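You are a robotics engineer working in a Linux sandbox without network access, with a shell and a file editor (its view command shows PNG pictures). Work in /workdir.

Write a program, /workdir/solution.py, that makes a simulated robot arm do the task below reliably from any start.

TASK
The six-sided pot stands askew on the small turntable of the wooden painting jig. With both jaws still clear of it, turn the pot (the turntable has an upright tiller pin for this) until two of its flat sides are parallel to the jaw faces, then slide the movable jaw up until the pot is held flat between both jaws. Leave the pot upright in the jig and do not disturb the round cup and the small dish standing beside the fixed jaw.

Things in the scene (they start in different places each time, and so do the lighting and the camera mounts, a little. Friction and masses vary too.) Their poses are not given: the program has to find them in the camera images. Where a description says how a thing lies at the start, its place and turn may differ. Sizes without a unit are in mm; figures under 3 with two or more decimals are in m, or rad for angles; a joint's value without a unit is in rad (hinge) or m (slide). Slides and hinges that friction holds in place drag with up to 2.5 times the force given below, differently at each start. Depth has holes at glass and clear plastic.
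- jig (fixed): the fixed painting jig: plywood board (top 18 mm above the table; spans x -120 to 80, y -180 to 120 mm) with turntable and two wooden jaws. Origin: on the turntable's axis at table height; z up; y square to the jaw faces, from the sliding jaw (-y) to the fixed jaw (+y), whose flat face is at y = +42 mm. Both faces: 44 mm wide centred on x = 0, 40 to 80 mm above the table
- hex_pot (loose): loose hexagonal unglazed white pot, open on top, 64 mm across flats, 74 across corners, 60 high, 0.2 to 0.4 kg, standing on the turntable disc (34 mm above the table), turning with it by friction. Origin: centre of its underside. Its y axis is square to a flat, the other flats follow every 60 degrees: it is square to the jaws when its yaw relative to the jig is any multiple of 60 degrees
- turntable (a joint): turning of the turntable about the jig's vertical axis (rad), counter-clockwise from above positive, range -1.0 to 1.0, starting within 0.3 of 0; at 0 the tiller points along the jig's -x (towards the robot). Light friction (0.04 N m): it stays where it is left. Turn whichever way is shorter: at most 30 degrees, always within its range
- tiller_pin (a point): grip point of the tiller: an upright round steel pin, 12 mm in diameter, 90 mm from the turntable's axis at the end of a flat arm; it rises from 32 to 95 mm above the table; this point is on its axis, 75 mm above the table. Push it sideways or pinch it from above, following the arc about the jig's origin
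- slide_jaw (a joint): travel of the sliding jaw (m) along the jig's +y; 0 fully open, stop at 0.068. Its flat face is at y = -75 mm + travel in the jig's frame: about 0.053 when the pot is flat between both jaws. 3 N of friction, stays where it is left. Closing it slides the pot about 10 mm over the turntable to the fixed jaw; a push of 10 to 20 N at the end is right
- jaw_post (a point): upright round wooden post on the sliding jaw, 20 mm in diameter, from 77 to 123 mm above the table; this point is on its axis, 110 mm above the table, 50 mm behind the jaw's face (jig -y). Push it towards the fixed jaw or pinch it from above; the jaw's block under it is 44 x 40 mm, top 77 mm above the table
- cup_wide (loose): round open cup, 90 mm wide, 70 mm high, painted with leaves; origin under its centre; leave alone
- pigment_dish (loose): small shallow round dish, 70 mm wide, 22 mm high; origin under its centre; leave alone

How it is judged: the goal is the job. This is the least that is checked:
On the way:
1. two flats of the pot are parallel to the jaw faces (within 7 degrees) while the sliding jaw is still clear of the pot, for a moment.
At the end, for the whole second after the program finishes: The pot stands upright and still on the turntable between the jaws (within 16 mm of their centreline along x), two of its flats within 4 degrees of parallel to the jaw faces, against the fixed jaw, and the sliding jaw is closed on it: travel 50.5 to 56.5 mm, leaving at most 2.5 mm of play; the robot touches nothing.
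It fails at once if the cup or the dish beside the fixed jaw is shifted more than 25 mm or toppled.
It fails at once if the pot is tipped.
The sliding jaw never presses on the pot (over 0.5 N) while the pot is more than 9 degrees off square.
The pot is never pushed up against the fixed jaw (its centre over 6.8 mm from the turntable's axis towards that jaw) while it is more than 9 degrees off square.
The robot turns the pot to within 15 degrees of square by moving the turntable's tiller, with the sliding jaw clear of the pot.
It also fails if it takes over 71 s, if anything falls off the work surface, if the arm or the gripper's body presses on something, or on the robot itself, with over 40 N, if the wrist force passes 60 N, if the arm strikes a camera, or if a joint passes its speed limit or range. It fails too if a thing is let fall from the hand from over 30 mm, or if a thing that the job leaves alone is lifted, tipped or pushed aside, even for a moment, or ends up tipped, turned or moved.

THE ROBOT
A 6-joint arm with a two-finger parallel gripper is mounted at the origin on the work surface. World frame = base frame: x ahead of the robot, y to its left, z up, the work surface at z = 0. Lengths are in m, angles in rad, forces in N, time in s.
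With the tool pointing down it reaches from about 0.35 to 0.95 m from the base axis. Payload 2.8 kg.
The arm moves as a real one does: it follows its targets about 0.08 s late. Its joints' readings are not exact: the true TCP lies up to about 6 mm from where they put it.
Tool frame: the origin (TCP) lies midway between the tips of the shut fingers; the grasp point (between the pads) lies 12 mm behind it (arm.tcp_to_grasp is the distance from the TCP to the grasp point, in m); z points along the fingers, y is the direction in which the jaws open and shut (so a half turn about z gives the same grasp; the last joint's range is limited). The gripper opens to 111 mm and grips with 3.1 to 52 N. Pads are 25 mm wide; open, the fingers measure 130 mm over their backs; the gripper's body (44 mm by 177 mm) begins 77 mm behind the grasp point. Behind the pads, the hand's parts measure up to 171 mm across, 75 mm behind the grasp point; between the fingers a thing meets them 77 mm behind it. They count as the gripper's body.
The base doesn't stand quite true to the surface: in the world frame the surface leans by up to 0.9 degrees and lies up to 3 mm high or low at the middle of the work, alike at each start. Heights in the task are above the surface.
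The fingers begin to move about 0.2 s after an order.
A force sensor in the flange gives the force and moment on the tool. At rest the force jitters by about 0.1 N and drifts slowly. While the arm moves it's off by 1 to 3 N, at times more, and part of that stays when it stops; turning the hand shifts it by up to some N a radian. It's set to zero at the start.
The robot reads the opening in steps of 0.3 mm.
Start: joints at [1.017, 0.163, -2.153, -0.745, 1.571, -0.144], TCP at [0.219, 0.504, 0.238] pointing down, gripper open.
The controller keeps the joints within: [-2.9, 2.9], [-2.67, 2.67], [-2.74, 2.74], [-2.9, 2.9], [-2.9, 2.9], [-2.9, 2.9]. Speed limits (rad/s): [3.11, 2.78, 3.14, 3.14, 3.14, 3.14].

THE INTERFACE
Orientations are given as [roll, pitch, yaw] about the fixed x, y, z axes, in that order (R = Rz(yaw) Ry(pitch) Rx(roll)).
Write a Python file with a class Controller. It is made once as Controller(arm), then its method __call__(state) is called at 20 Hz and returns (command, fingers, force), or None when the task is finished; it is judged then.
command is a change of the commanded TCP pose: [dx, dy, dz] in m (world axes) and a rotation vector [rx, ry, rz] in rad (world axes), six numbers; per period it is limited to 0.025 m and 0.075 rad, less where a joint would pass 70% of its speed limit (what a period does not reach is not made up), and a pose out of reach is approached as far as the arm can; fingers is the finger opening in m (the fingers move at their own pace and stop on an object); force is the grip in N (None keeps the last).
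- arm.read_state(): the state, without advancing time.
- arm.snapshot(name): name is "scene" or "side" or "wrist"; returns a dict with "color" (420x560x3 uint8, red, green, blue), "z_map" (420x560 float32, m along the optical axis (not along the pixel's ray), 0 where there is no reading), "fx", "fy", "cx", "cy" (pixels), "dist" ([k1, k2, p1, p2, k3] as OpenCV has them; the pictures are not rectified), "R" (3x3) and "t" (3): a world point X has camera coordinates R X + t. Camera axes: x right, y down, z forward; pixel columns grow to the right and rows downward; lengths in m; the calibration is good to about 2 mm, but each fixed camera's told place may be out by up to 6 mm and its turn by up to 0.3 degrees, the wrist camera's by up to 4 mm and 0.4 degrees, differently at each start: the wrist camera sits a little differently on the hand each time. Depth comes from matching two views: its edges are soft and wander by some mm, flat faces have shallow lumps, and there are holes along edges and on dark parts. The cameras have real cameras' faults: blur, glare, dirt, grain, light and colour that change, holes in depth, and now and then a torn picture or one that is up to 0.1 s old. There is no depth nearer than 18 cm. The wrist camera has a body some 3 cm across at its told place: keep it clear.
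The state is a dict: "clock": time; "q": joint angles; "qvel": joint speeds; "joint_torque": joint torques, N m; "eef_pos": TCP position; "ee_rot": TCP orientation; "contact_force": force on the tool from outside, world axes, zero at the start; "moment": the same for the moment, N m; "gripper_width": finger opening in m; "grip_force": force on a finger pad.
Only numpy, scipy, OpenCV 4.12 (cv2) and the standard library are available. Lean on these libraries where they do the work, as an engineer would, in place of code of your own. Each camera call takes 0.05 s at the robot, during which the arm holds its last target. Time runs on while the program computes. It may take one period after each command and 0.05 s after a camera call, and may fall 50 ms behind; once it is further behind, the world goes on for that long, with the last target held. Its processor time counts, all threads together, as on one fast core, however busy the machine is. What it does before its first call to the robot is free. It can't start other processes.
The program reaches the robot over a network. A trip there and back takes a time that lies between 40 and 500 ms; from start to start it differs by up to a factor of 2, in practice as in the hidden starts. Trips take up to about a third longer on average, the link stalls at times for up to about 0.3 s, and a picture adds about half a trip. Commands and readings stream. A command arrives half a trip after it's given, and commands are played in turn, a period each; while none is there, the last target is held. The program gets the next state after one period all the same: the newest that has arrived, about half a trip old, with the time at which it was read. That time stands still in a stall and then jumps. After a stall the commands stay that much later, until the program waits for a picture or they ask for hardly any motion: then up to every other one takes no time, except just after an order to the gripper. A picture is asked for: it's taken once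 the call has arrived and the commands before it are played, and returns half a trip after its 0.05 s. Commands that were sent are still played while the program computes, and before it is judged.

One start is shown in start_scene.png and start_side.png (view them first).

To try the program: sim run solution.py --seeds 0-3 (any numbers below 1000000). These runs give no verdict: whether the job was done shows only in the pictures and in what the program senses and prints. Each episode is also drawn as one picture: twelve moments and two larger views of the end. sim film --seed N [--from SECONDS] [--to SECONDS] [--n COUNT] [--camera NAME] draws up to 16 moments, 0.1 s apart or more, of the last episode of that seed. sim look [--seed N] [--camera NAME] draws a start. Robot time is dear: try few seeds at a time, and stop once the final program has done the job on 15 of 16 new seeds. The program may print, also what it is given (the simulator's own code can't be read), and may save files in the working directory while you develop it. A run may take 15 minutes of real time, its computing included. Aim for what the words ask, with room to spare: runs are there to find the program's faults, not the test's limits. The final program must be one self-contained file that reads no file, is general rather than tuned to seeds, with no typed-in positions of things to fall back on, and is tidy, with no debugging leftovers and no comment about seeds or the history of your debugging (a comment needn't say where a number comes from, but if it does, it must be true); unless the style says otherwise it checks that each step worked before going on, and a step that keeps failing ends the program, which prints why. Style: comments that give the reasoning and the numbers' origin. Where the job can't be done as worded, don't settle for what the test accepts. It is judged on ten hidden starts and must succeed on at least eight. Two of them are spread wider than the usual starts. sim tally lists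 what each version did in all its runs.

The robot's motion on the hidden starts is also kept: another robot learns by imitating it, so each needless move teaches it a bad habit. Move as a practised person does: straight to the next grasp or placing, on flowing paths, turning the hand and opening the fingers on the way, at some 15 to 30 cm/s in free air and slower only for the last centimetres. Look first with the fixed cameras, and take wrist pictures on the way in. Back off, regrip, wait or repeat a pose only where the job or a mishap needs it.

View /workdir/start_scene.png

View /workdir/start_side.png

```bash
cd /workdir; ls -la; sim --help; nproc; python -V
```

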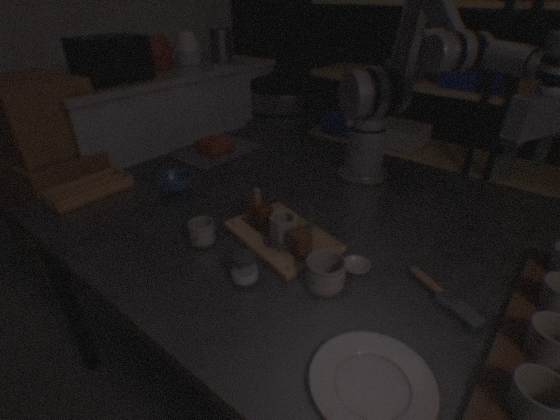

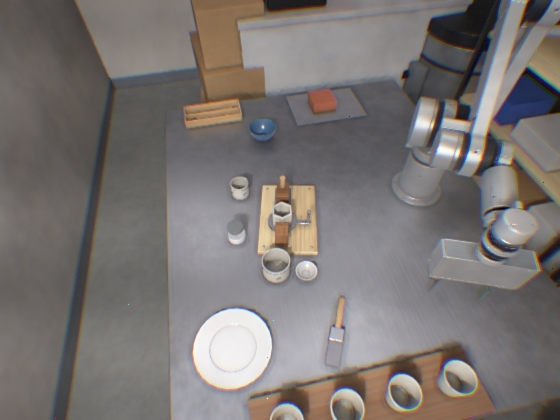

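```text
total 620
drwxr-xr-x  3 agent agent   4096 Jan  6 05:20 .
drwxr-xr-x 23 root  root    4096 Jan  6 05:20 ..
drwxr-xr-x  2 agent agent   4096 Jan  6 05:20 pics
-rw-r--r--  1 agent agent 363005 Jan  1  1970 start_scene.png
-rw-r--r--  1 agent agent 255556 Jan  1  1970 start_side.png
usage: sim [-h] {run,look,film,tally} ...

positional arguments:
  {run,look,film,tally}

options:
  -h, --help            show this help message and exit
4
Python 3.13.15
```

```bash
cd /workdir; for c in run look film tally; do sim $c --help; done; ls pics; sim look --seed 1; sim look --seed 2 --camera side
```

```text
usage: sim run [-h] [--seeds SEEDS] [--film] program

positional arguments:
  program

options:
  -h, --help     show this help message and exit
  --seeds SEEDS
  --film
usage: sim look [-h] [--seed SEED] [--camera CAMERA]

options:
  -h, --help       show this help message and exit
  --seed SEED
  --camera CAMERA
usage: sim film [-h] [--seed SEED] [--from START] [--to STOP] [--n N]
                [--camera CAMERA]

options:
  -h, --help       show this help message and exit
  --seed SEED
  --from START
  --to STOP
  --n N
  --camera CAMERA
usage: sim tally [-h] [program]

positional arguments:
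  program

options:
  -h, --help  show this help message and exit
picture: /workdir/pics/look_1.png
picture: /workdir/pics/look_2.png
```

```bash
cd /workdir; mkdir -p data; cat > cap.py <<'E'
import numpy as np, pickle, time, os
class Controller:
    def __init__(s, arm):
        s.arm=arm
    def __call__(s, st):
        d={'st':st,'t2g':s.arm.tcp_to_grasp}
        for n in ('scene','side','wrist'):
            d[n]=s.arm.snapshot(n); print(n, s.arm.read_state()['clock'])
        k=len(os.listdir('/workdir/data'))
        pickle.dump(d,open('/workdir/data/c%d_%d.pkl'%(k,os.getpid()),'wb'))
        print(k, st)
        for n in ('scene','side','wrist'):
            print(n,{k:v for k,v in d[n].items() if k not in('color','z_map')})
        return None
E
sim run cap.py --seeds 0; ls data pics
```

View /workdir/pics/look_1.png

View /workdir/pics/look_2.png

```text
seed 0: ran (1.97 s)
  peaks (forces smoothed over 0.04 s; joint_speed as a share of its limit): {'wrist_N': 0.02, 'joint_speed': 0.0}
  printed:
    scene 0.175
    side 0.3917
    wrist 0.6167
    0 {'clock': 0.0, 'q': array([ 1.01658494,  0.16308033, -2.15380284, -0.74449152,  1.57079976,
           -0.14442593]), 'qvel': array([ 4.56228086e-04, -4.27305768e-04, -6.28480940e-04, -1.13487404e-04,
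           -7.97782398e-04,  1.25870117e-05]), 'joint_torque': array([ 2.16504916e-01, -3.05580470e+01,  2.20279671e+01, -4.35951453e+00,
           -2.35458963e-03,  7.33327588e-03]), 'eef_pos': array([0.21890898, 0.50407791, 0.237849  ]), 'ee_rot': array([-3.14135965e+00,  1.57822619e-03,  1.16101105e+00]), 'contact_force': array([0., 0., 0.]), 'moment': array([-6.72903191e-05, -9.46796288e-04,  5.72726921e-04]), 'grip_force': 0.0, 'gripper_width': 0.110952}
    scene {'fx': 376.075, 'fy': 375.90000000000003, 'cx': 280.375, 'cy': 209.85, 'dist': array([-0.028 ,  0.0185,  0.    ,  0.    ,  0.    ]), 'R': array([[-0.65110611,  0.75895041,  0.00742421],
           [ 0.43608507,  0.38208902, -0.81476242],
           [-0.62120098, -0.52725919, -0.57974743]]), 't': array([ 0.32121227, -0.18715749,  1.37443254])}
    side {'fx': 341.29375, 'fy': 340.95250000000004, 'cx': 281.18875, 'cy': 210.34875, 'dist': array([-5.334e-02,  6.130e-02,  9.000e-05,  2.300e-04, -2.032e-02]), 'R': array([[-0.98758946,  0.15695261,  0.00573922],
           [ 0.11652429,  0.7567252 , -0.64326438],
           [-0.10530503, -0.63461236, -0.76562262]]), 't': array([ 0.54873748, -0.03035625,  1.28749936])}
    wrist {'fx': 235.86499999999998, 'fy': 252.35, 'cx': 284.365, 'cy': 216.255, 'dist': array([0., 0., 0., 0., 0.]), 'R': array([[ 9.17053982e-01, -3.98762628e-01,  6.00178990e-04],
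           [-3.84750378e-01, -8.84431828e-01,  2.64097499e-01],
           [-1.04781395e-01, -2.42422582e-01, -9.64495801e-01]]), 't': array([0.00746151, 0.49535606, 0.55173124])}
1 run
data:
c0_989.pkl

pics:
look_1.png
look_2.png
```

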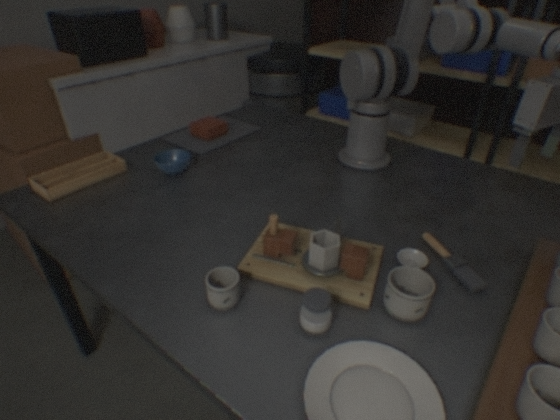

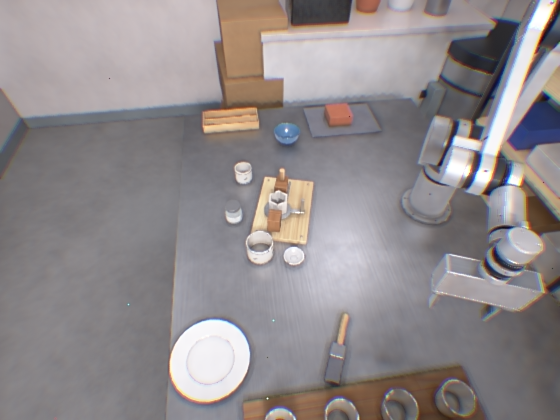

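```bash
cd /workdir; sed -i '/print(k, st)/,/print(n,{k/d' cap.py; sim run cap.py --seeds 1-7 | grep -v peaks; ls data
cat > viz.py <<'E'
import numpy as np, pickle, cv2, glob
def cloud(s):
    h,w=s['z_map'].shape
    u,v=np.meshgrid(np.arange(w),np.arange(h))
    K=np.array([[s['fx'],0,s['cx']],[0,s['fy'],s['cy']],[0,0,1]])
    n=cv2.undistortPoints(np.stack([u,v],-1).reshape(-1,1,2).astype(np.float32),K,s['dist']).reshape(h,w,2)
    z=s['z_map']
    P=np.dstack([n*z[...,None],z])
    return (P-s['t'])@s['R'], z>0
if __name__=='__main__':
    d=pickle.load(open(sorted(glob.glob('data/c*'))[0],'rb'))
    rows=[]
    for n in ('scene','side','wrist'):
        P,ok=cloud(d[n])
        im=cv2.applyColorMap(np.clip((P[...,2]+.02)/.16*255,0,255).astype(np.uint8),cv2.COLORMAP_TURBO); im[~ok]=0
        rows.append(np.hstack([d[n]['color'][...,::-1],im]))
    cv2.imwrite('v.png',np.vstack(rows))
    from scipy.spatial.transform import Rotation as Ro
    R=Ro.from_euler('xyz',d['st']['ee_rot']).as_matrix(); w=d['wrist']
    print(R.T@(-w['R'].T@w['t']-d['st']['eef_pos']), R.T@w['R'].T)
E
python viz.py
```

View /workdir/v.png

```text
seed 1: ran (2.19 s)
  printed:
    scene 0.2167
    side 0.5167
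    wrist 0.8083
seed 2: ran (2.04 s)
  printed:
    scene 0.1833
    side 0.4333
    wrist 0.675
seed 3: ran (2.17 s)
  printed:
    scene 0.2167
    side 0.5
    wrist 0.7917
seed 4: ran (2.07 s)
  printed:
    scene 0.1833
    side 0.4417
    wrist 0.7083
seed 5: ran (2.14 s)
  printed:
    scene 0.2083
    side 0.4917
    wrist 0.7583
seed 6: ran (2.1 s)
  printed:
    scene 0.1917
    side 0.4583
    wrist 0.725
seed 7: ran (1.97 s)
  printed:
    scene 0.1667
    side 0.3917
    wrist 0.6167
7 run
c0_989.pkl
c1_1179.pkl
c2_1174.pkl
c3_1176.pkl
c4_1181.pkl
c5_1825.pkl
c6_1799.pkl
c7_1907.pkl
[ 0.07366507 -0.00745617 -0.16358143] [[-3.82907864e-04 -9.64911448e-01 -2.62575228e-01]
 [ 9.99999580e-01 -5.88085972e-04  7.02820239e-04]
 [-8.32576103e-04 -2.62574848e-01  9.64911268e-01]]
```

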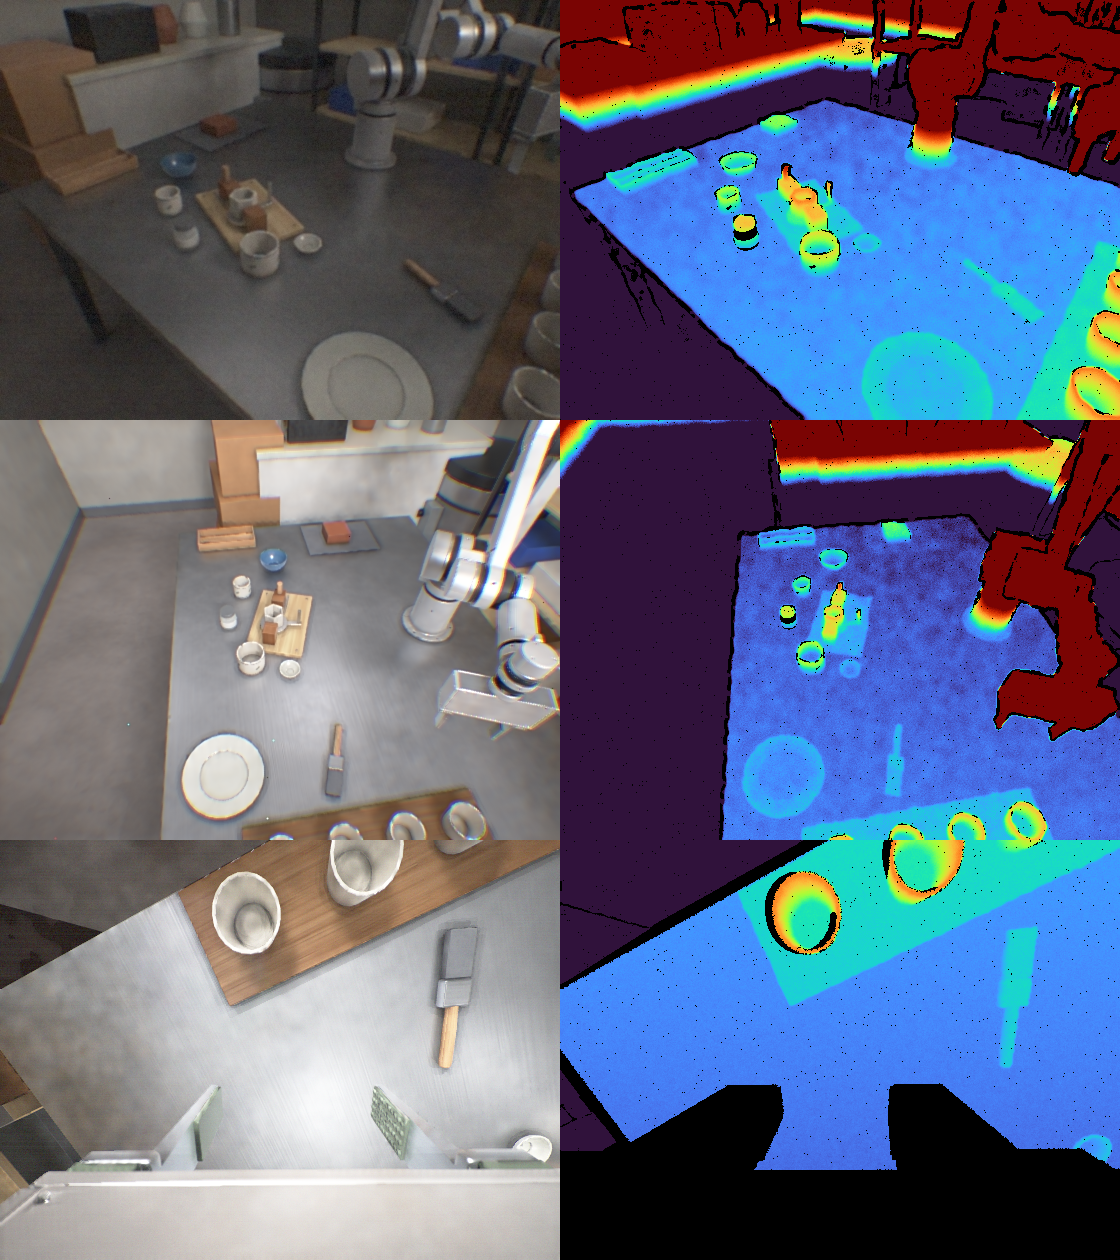

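```bash
cd /workdir; cat > viz2.py <<'E'
from viz import *
tiles=[]
for f in sorted(glob.glob('data/c*')):
    d=pickle.load(open(f,'rb'))
    col=[]
    for n in ('scene','side'):
        P,ok=cloud(d[n]); P=P[ok]; C=d[n]['color'][ok]
        r=.002
        i=((P[:,0]-.3)/r).astype(int); j=((P[:,1]+.35)/r).astype(int)
        m=(i>=0)&(i<300)&(j>=0)&(j<300)&(P[:,2]<.2)
        H=np.full((300,300),-.05,np.float32); np.maximum.at(H,(i[m],j[m]),P[m,2])
        H=cv2.dilate(H,np.ones((2,2)))
        im=cv2.applyColorMap(np.clip((H+.02)/.16*255,0,255).astype(np.uint8),cv2.COLORMAP_TURBO)
        col.append(im[::-1,::-1])
    tiles.append(np.vstack(col))
cv2.imwrite('v.png',np.vstack([np.hstack(tiles[:4]),np.hstack(tiles[4:8])]))
E
python viz2.py
```

View /workdir/v.png

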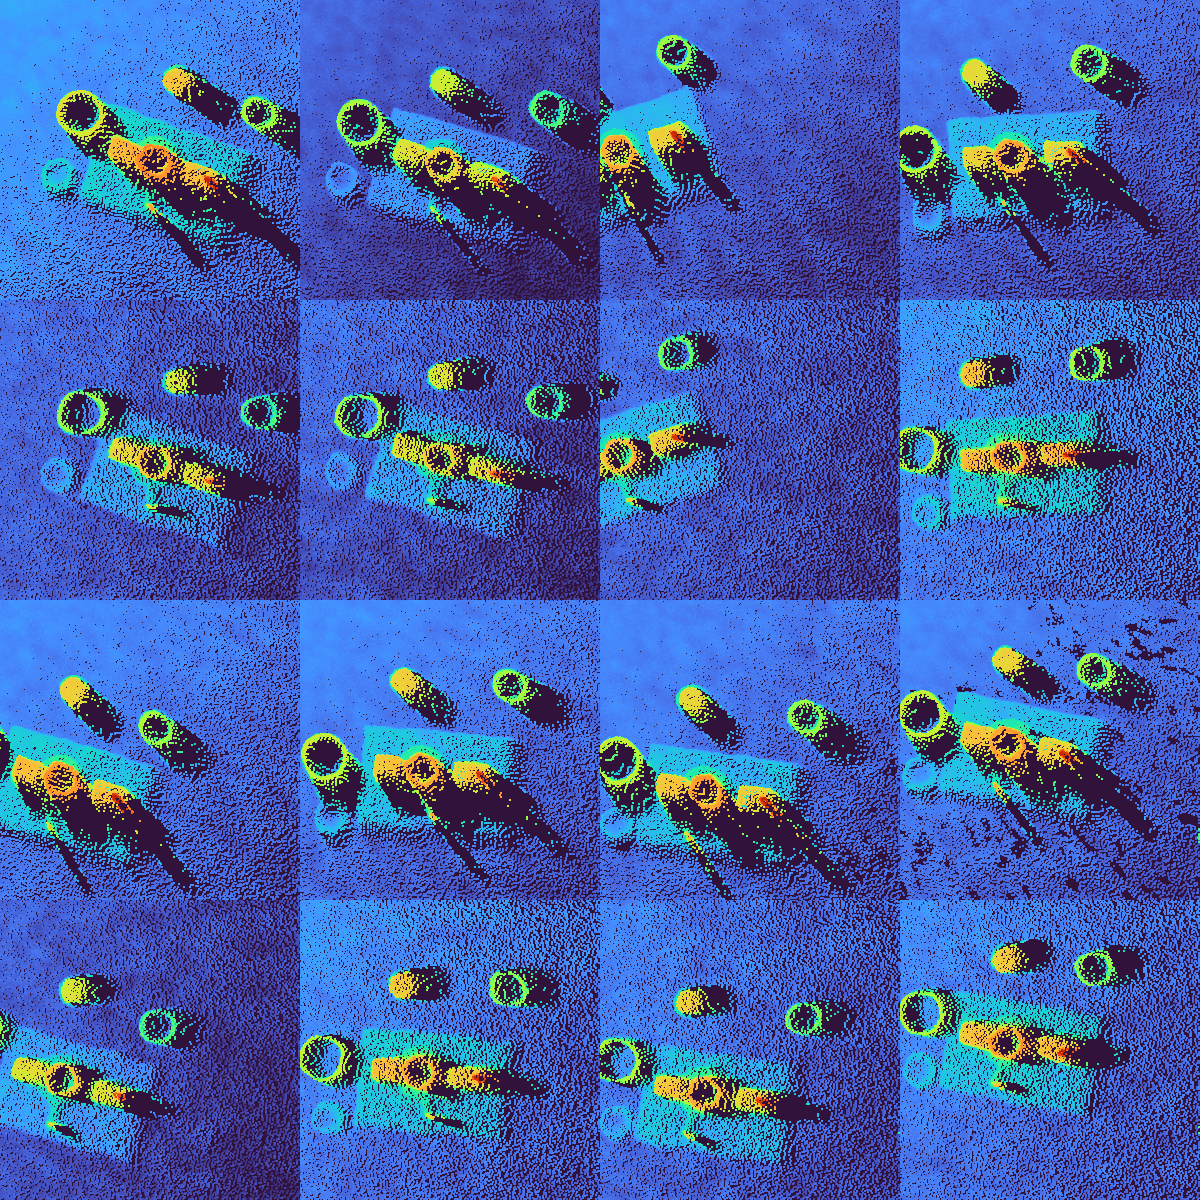

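```bash
cd /workdir; cat > base.py <<'E'
import numpy as np, cv2
from scipy.optimize import least_squares
from scipy.spatial.transform import Rotation
DT=0.05
def rot2(a):
    return np.array([[np.cos(a), -np.sin(a)], [np.sin(a), np.cos(a)]])
class Picture:
    def __init__(self, shot):
        self.color, self.depth = shot["color"], shot["z_map"]
        self.K = np.array([[shot["fx"], 0, shot["cx"]], [0, shot["fy"], shot["cy"]], [0, 0, 1]])
        self.dist, self.R, self.t = (np.asarray(shot[k], float) for k in ("dist", "R", "t"))
        self.eye = -self.R.T @ self.t
    def cloud(self, step=1):
        v, u = np.nonzero(self.depth[::step, ::step] > 0)
        v, u = v * step, u * step
        rays = cv2.undistortPoints(np.c_[u, v].astype(np.float32)[:, None], self.K, self.dist)[:, 0]
        z = self.depth[v, u]
        return (np.c_[rays * z[:, None], z] - self.t) @ self.R
def fit_level(P, near, bands):
    plane=np.array([0,0,near],float)
    A=np.c_[P[:,:2],np.ones(len(P))]
    for b in bands:
        m=np.abs(P[:,2]-A@plane)<b
        plane=np.linalg.lstsq(A[m],P[m,2],rcond=None)[0]
    return plane
def find_jig(pics):
    cell=.005; lo=np.array([.2,-.55]); n=(170,220)
    cnt=np.zeros((3,)+n,np.float32)
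    planes=[]
    for p in pics:
        P=p.cloud()
        ij=np.floor((P[:,:2]-lo)/cell).astype(int)
        m=(ij>=0).all(1)&(ij<n).all(1)&(np.abs(P[:,2]-.05)<.09)
        P,ij=P[m],ij[m]
        pl=fit_level(P[::7],0,(.025,.012,.006,.005)); planes.append(pl)
        h=P[:,2]-P[:,:2]@pl[:2]-pl[2]
        for k,m in enumerate((h<.009,(h>.009)&(h<.028),h>.055)):
            cnt[k,ij[m,0],ij[m,1]]=1
    img=np.dstack(cnt)
    g=(np.arange(-45,46))*cell
    G=np.stack(np.meshgrid(g,g,indexing='ij'),-1)
    best=[]
    for yaw in np.radians(np.arange(-72,73,4)):
        x,y=np.moveaxis(G@rot2(yaw),-1,0)
        board=(x>-.12)&(x<.08)&(y>-.18)&(y<.12)
        rim=(x>-.14)&(x<.10)&(y>-.20)&(y<.14)&~board
        ridge=((np.abs(x)<.022)&(y>-.135)&(y<.09))|(np.hypot(x,y)<.037)
        flat=board&~ridge
        T=np.dstack([1.*rim-board,1.*flat-rim,3.*ridge-flat]).astype(np.float32)
        sc=cv2.matchTemplate(img,T,cv2.TM_CCORR)
        _,mx,_,(j,i)=cv2.minMaxLoc(sc)
        best.append((mx/T.clip(0).sum(),*(lo+(np.array([i,j])+45.5)*cell),yaw))
    return max(best),np.mean(planes,0)
if __name__=='__main__':
    import glob,pickle,time
    cv2.setNumThreads(1)
    for f in sorted(glob.glob('data/c*')):
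        d=pickle.load(open(f,'rb')); t=time.process_time()
        r=find_jig([Picture(d['scene']),Picture(d['side'])]); t=time.process_time()-t
        print(np.round(r[0],3),np.round(r[1],4),round(t,2), [np.round(find_jig([Picture(d[k])])[0],3) for k in ('scene','side')])
E
OMP_NUM_THREADS=1 python base.py
```

```text
[ 0.746  0.572 -0.068 -0.349] [ 0.0065  0.0113 -0.0008] 0.2 [array([ 0.57 ,  0.572, -0.063, -0.349]), array([ 0.587,  0.572, -0.068, -0.349])]
[ 0.677  0.578 -0.038 -0.279] [ 0.0137  0.0123 -0.0129] 0.2 [array([ 0.526,  0.572, -0.033, -0.279]), array([ 0.595,  0.588, -0.033, -0.279])]
[0.739 0.588 0.208 0.349] [ 0.0106  0.0096 -0.0079] 0.19 [array([0.574, 0.592, 0.213, 0.349]), array([0.677, 0.588, 0.208, 0.279])]
[0.717 0.582 0.027 0.07 ] [ 0.0122  0.0049 -0.0036] 0.2 [array([0.508, 0.582, 0.027, 0.07 ]), array([0.637, 0.582, 0.027, 0.07 ])]
[ 0.76   0.538  0.127 -0.279] [ 0.0089  0.0104 -0.0057] 0.2 [array([ 0.555,  0.538,  0.127, -0.279]), array([ 0.669,  0.538,  0.127, -0.279])]
[ 0.704  0.552  0.007 -0.07 ] [ 0.0141  0.0078 -0.004 ] 0.2 [array([ 0.532,  0.558,  0.007, -0.07 ]), array([ 0.635,  0.552,  0.007, -0.07 ])]
[ 0.71   0.512  0.037 -0.14 ] [ 0.0101  0.0087 -0.0033] 0.2 [array([ 0.478,  0.512,  0.037, -0.14 ]), array([ 0.629,  0.512,  0.042, -0.14 ])]
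[ 0.718  0.612  0.027 -0.209] [ 0.0104  0.0088 -0.0027] 0.2 [array([ 0.542,  0.612,  0.032, -0.209]), array([ 0.63 ,  0.617,  0.027, -0.209])]
```

```bash
cd /workdir; cat base.py | sed '/^if __name__/,$d' > cap2.py; cat >> cap2.py <<'E'
import pickle,os
class Controller:
    def __init__(s, arm):
        s.arm=arm; s.g=s.run(); s.f=.111
    def __call__(s, st):
        s.st=st
        return next(s.g,None)
    def move(s,p,yaw,T):
        R1=Rotation.from_euler('xyz',[np.pi,0,yaw]); rv=(R1*s.R.inv()).as_rotvec(); d=p-s.p
        n=int(T/DT); u=np.linspace(0,1,n+1); w=np.diff(u**3*(10-15*u+6*u*u))
        for k in w: yield np.r_[d*k,rv*k],s.f,10
        s.p,s.R=p,R1
    def run(s):
        d={n:s.arm.snapshot(n) for n in('scene','side')}
        (sc,x,y,yaw),pl=find_jig([Picture(d['scene']),Picture(d['side'])])
        d['jig']=(x,y,yaw,pl)
        s.p=s.st['eef_pos'].copy(); s.R=Rotation.from_euler('xyz',s.st['ee_rot'])
        pin=np.array([x,y])+rot2(yaw)@[-.09,0]
        s.f=.04
        yield from s.move(np.r_[pin,.18],yaw,2.8)
        d['w1']=s.arm.snapshot('wrist'); d['s1']=s.arm.read_state()
        yield from s.move(np.r_[pin,.135],yaw,.6)
        d['w2']=s.arm.snapshot('wrist'); d['s2']=s.arm.read_state()
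        for i in range(6): yield np.zeros(6),s.f,10
        d['w3']=s.arm.snapshot('wrist'); d['s3']=s.arm.read_state()
        print(s.p,[d[k]['eef_pos'] for k in('s1','s2','s3')],s.st)
        pickle.dump(d,open('/workdir/data/w_%.3f_%.3f.pkl'%(x,y),'wb'))
E
sim run cap2.py --seeds 0-3; cat > viz3.py <<'E'
from viz import *
rows=[]
for f in sorted(glob.glob('data/w_*'))[:4]:
    d=pickle.load(open(f,'rb'))
    P,ok=cloud(d['w2'])
    im=cv2.applyColorMap(np.clip((P[...,2]+.02)/.16*255,0,255).astype(np.uint8),cv2.COLORMAP_TURBO); im[~ok]=0
    rows.append(np.hstack([d['w1']['color'][...,::-1],d['w2']['color'][...,::-1],im])[:340])
cv2.imwrite('v.png',np.vstack(rows))
E
python viz3.py
```

View /workdir/v.png

```text
seed 0: ran (6.21 s, 0.19 s of it while the program computed)
  peaks (forces smoothed over 0.04 s; joint_speed as a share of its limit): {'wrist_N': 1.14, 'joint_speed': 0.32}
  printed:
    [ 0.48792766 -0.03671819  0.135     ] [array([ 0.48790842, -0.03608297,  0.18085423]), array([ 0.489885  , -0.0365654 ,  0.13390178]), array([ 0.48836425, -0.03619221,  0.13565451])] {'clock': 4.6333, 'q': array([-0.23627627,  0.32316933, -2.43288271, -1.18746157,  1.57081275,
            0.11256242]), 'qvel': array([-0.00090518, -0.0083595 , -0.00619035,  0.00018088,  0.00016036,
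           -0.0003109 ]), 'joint_torque': array([-16.09443179, -42.99361076,  -0.21564359,  -8.45652493,
            -1.01174856,   0.68739456]), 'eef_pos': array([ 0.48877964, -0.03627966,  0.13577646]), 'ee_rot': array([-3.14132856e+00, -2.19004949e-03, -3.48838962e-01]), 'contact_force': array([ 4.27881179, -5.93052489, -0.08336743]), 'moment': array([-0.21524193, -0.14422152, -0.05428672]), 'grip_force': 0.0, 'gripper_width': 0.04002}
seed 1: ran (6.61 s, 0.19 s of it while the program computed)
  peaks (forces smoothed over 0.04 s; joint_speed as a share of its limit): {'wrist_N': 1.1, 'joint_speed': 0.19}
  printed:
    [0.50292766 0.17671819 0.135     ] [array([0.50302862, 0.17717253, 0.18083272]), array([0.50439289, 0.17742449, 0.13368571]), array([0.50324542, 0.1772026 , 0.13560999])] {'clock': 4.925, 'q': array([ 0.18968023,  0.38540823, -2.30807165, -1.12463073,  1.57080196,
           -0.15959972]), 'qvel': array([-0.0014712 , -0.01004016, -0.00523652,  0.00098687,  0.0004314 ,
            0.00065605]), 'joint_torque': array([-1.62251222e+01, -4.66540997e+01,  6.12344039e-01, -8.29446514e+00,
            1.41052032e-03,  6.94788350e-01]), 'eef_pos': array([0.50358483, 0.17726904, 0.13561558]), 'ee_rot': array([ 3.14128876e+00, -1.92333007e-03,  3.49280246e-01]), 'contact_force': array([-2.59929981, -0.44037388,  0.25179547]), 'moment': array([-0.01247965,  0.00989413,  0.00237187]), 'grip_force': 0.0, 'gripper_width': 0.04002}
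seed 2: ran (6.36 s, 0.18 s of it while the program computed)
  peaks (forces smoothed over 0.04 s; joint_speed as a share of its limit): {'wrist_N': 1.11, 'joint_speed': 0.3}
  printed:
    [ 0.49098645 -0.01269264  0.135     ] [array([ 0.49100147, -0.01207974,  0.18087315]), array([ 0.49283628, -0.01242894,  0.13382846]), array([ 0.4913743 , -0.01216274,  0.13562204])] {'clock': 4.7333, 'q': array([-0.18643426,  0.32573104, -2.42767693, -1.18483388,  1.5708059 ,
            0.09257217]), 'qvel': array([-0.0004115 , -0.00761606, -0.00692312, -0.00043562,  0.00097774,
            0.00013297]), 'joint_torque': array([-16.19623136, -43.24484589,  -0.2154633 ,  -8.43043743,
            -0.93748707,   0.68044404]), 'eef_pos': array([ 0.4918201 , -0.01223161,  0.13578995]), 'ee_rot': array([-3.14137770e+00, -2.21182857e-03, -2.79006662e-01]), 'contact_force': array([-0.80144221, -0.91233239,  0.61327547]), 'moment': array([ 0.00735346, -0.00423592, -0.00825541]), 'grip_force': 0.0, 'gripper_width': 0.04002}
seed 3: ran (6.56 s, 0.21 s of it while the program computed)
  peaks (forces smoothed over 0.04 s; joint_speed as a share of its limit): {'wrist_N': 1.12, 'joint_speed': 0.28}
  printed:
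    [0.49271924 0.02122192 0.135     ] [array([0.49273632, 0.02171782, 0.18085951]), array([0.49441131, 0.0215155 , 0.13388116]), array([0.49306444, 0.0216838 , 0.13559731])] {'clock': 4.8917, 'q': array([-0.11712103,  0.32875469, -2.42202649, -1.18205686,  1.57082209,
           -0.18717995]), 'qvel': array([ 3.95969996e-05, -9.93976180e-03, -5.65550306e-03,  1.04720207e-03,
            4.12867536e-04, -2.66854596e-05]), 'joint_torque': array([-15.90952974, -43.54400534,  -0.19250353,  -8.4055272 ,
             0.05447428,   0.69857157]), 'eef_pos': array([0.49348165, 0.02162912, 0.13570218]), 'ee_rot': array([ 3.14123239e+00, -2.04060012e-03,  7.00593121e-02]), 'contact_force': array([ 0.20637209, -0.6020661 , -0.46718727]), 'moment': array([-0.02173084, -0.01190126,  0.00192944]), 'grip_force': 0.0, 'gripper_width': 0.04002}
seed 0 drawn, picture: /workdir/pics/film_12_0.png
seed 1 drawn, picture: /workdir/pics/film_12_1.png
seed 2 drawn, picture: /workdir/pics/film_12_2.png
seed 3 drawn, picture: /workdir/pics/film_12_3.png
4 run
```

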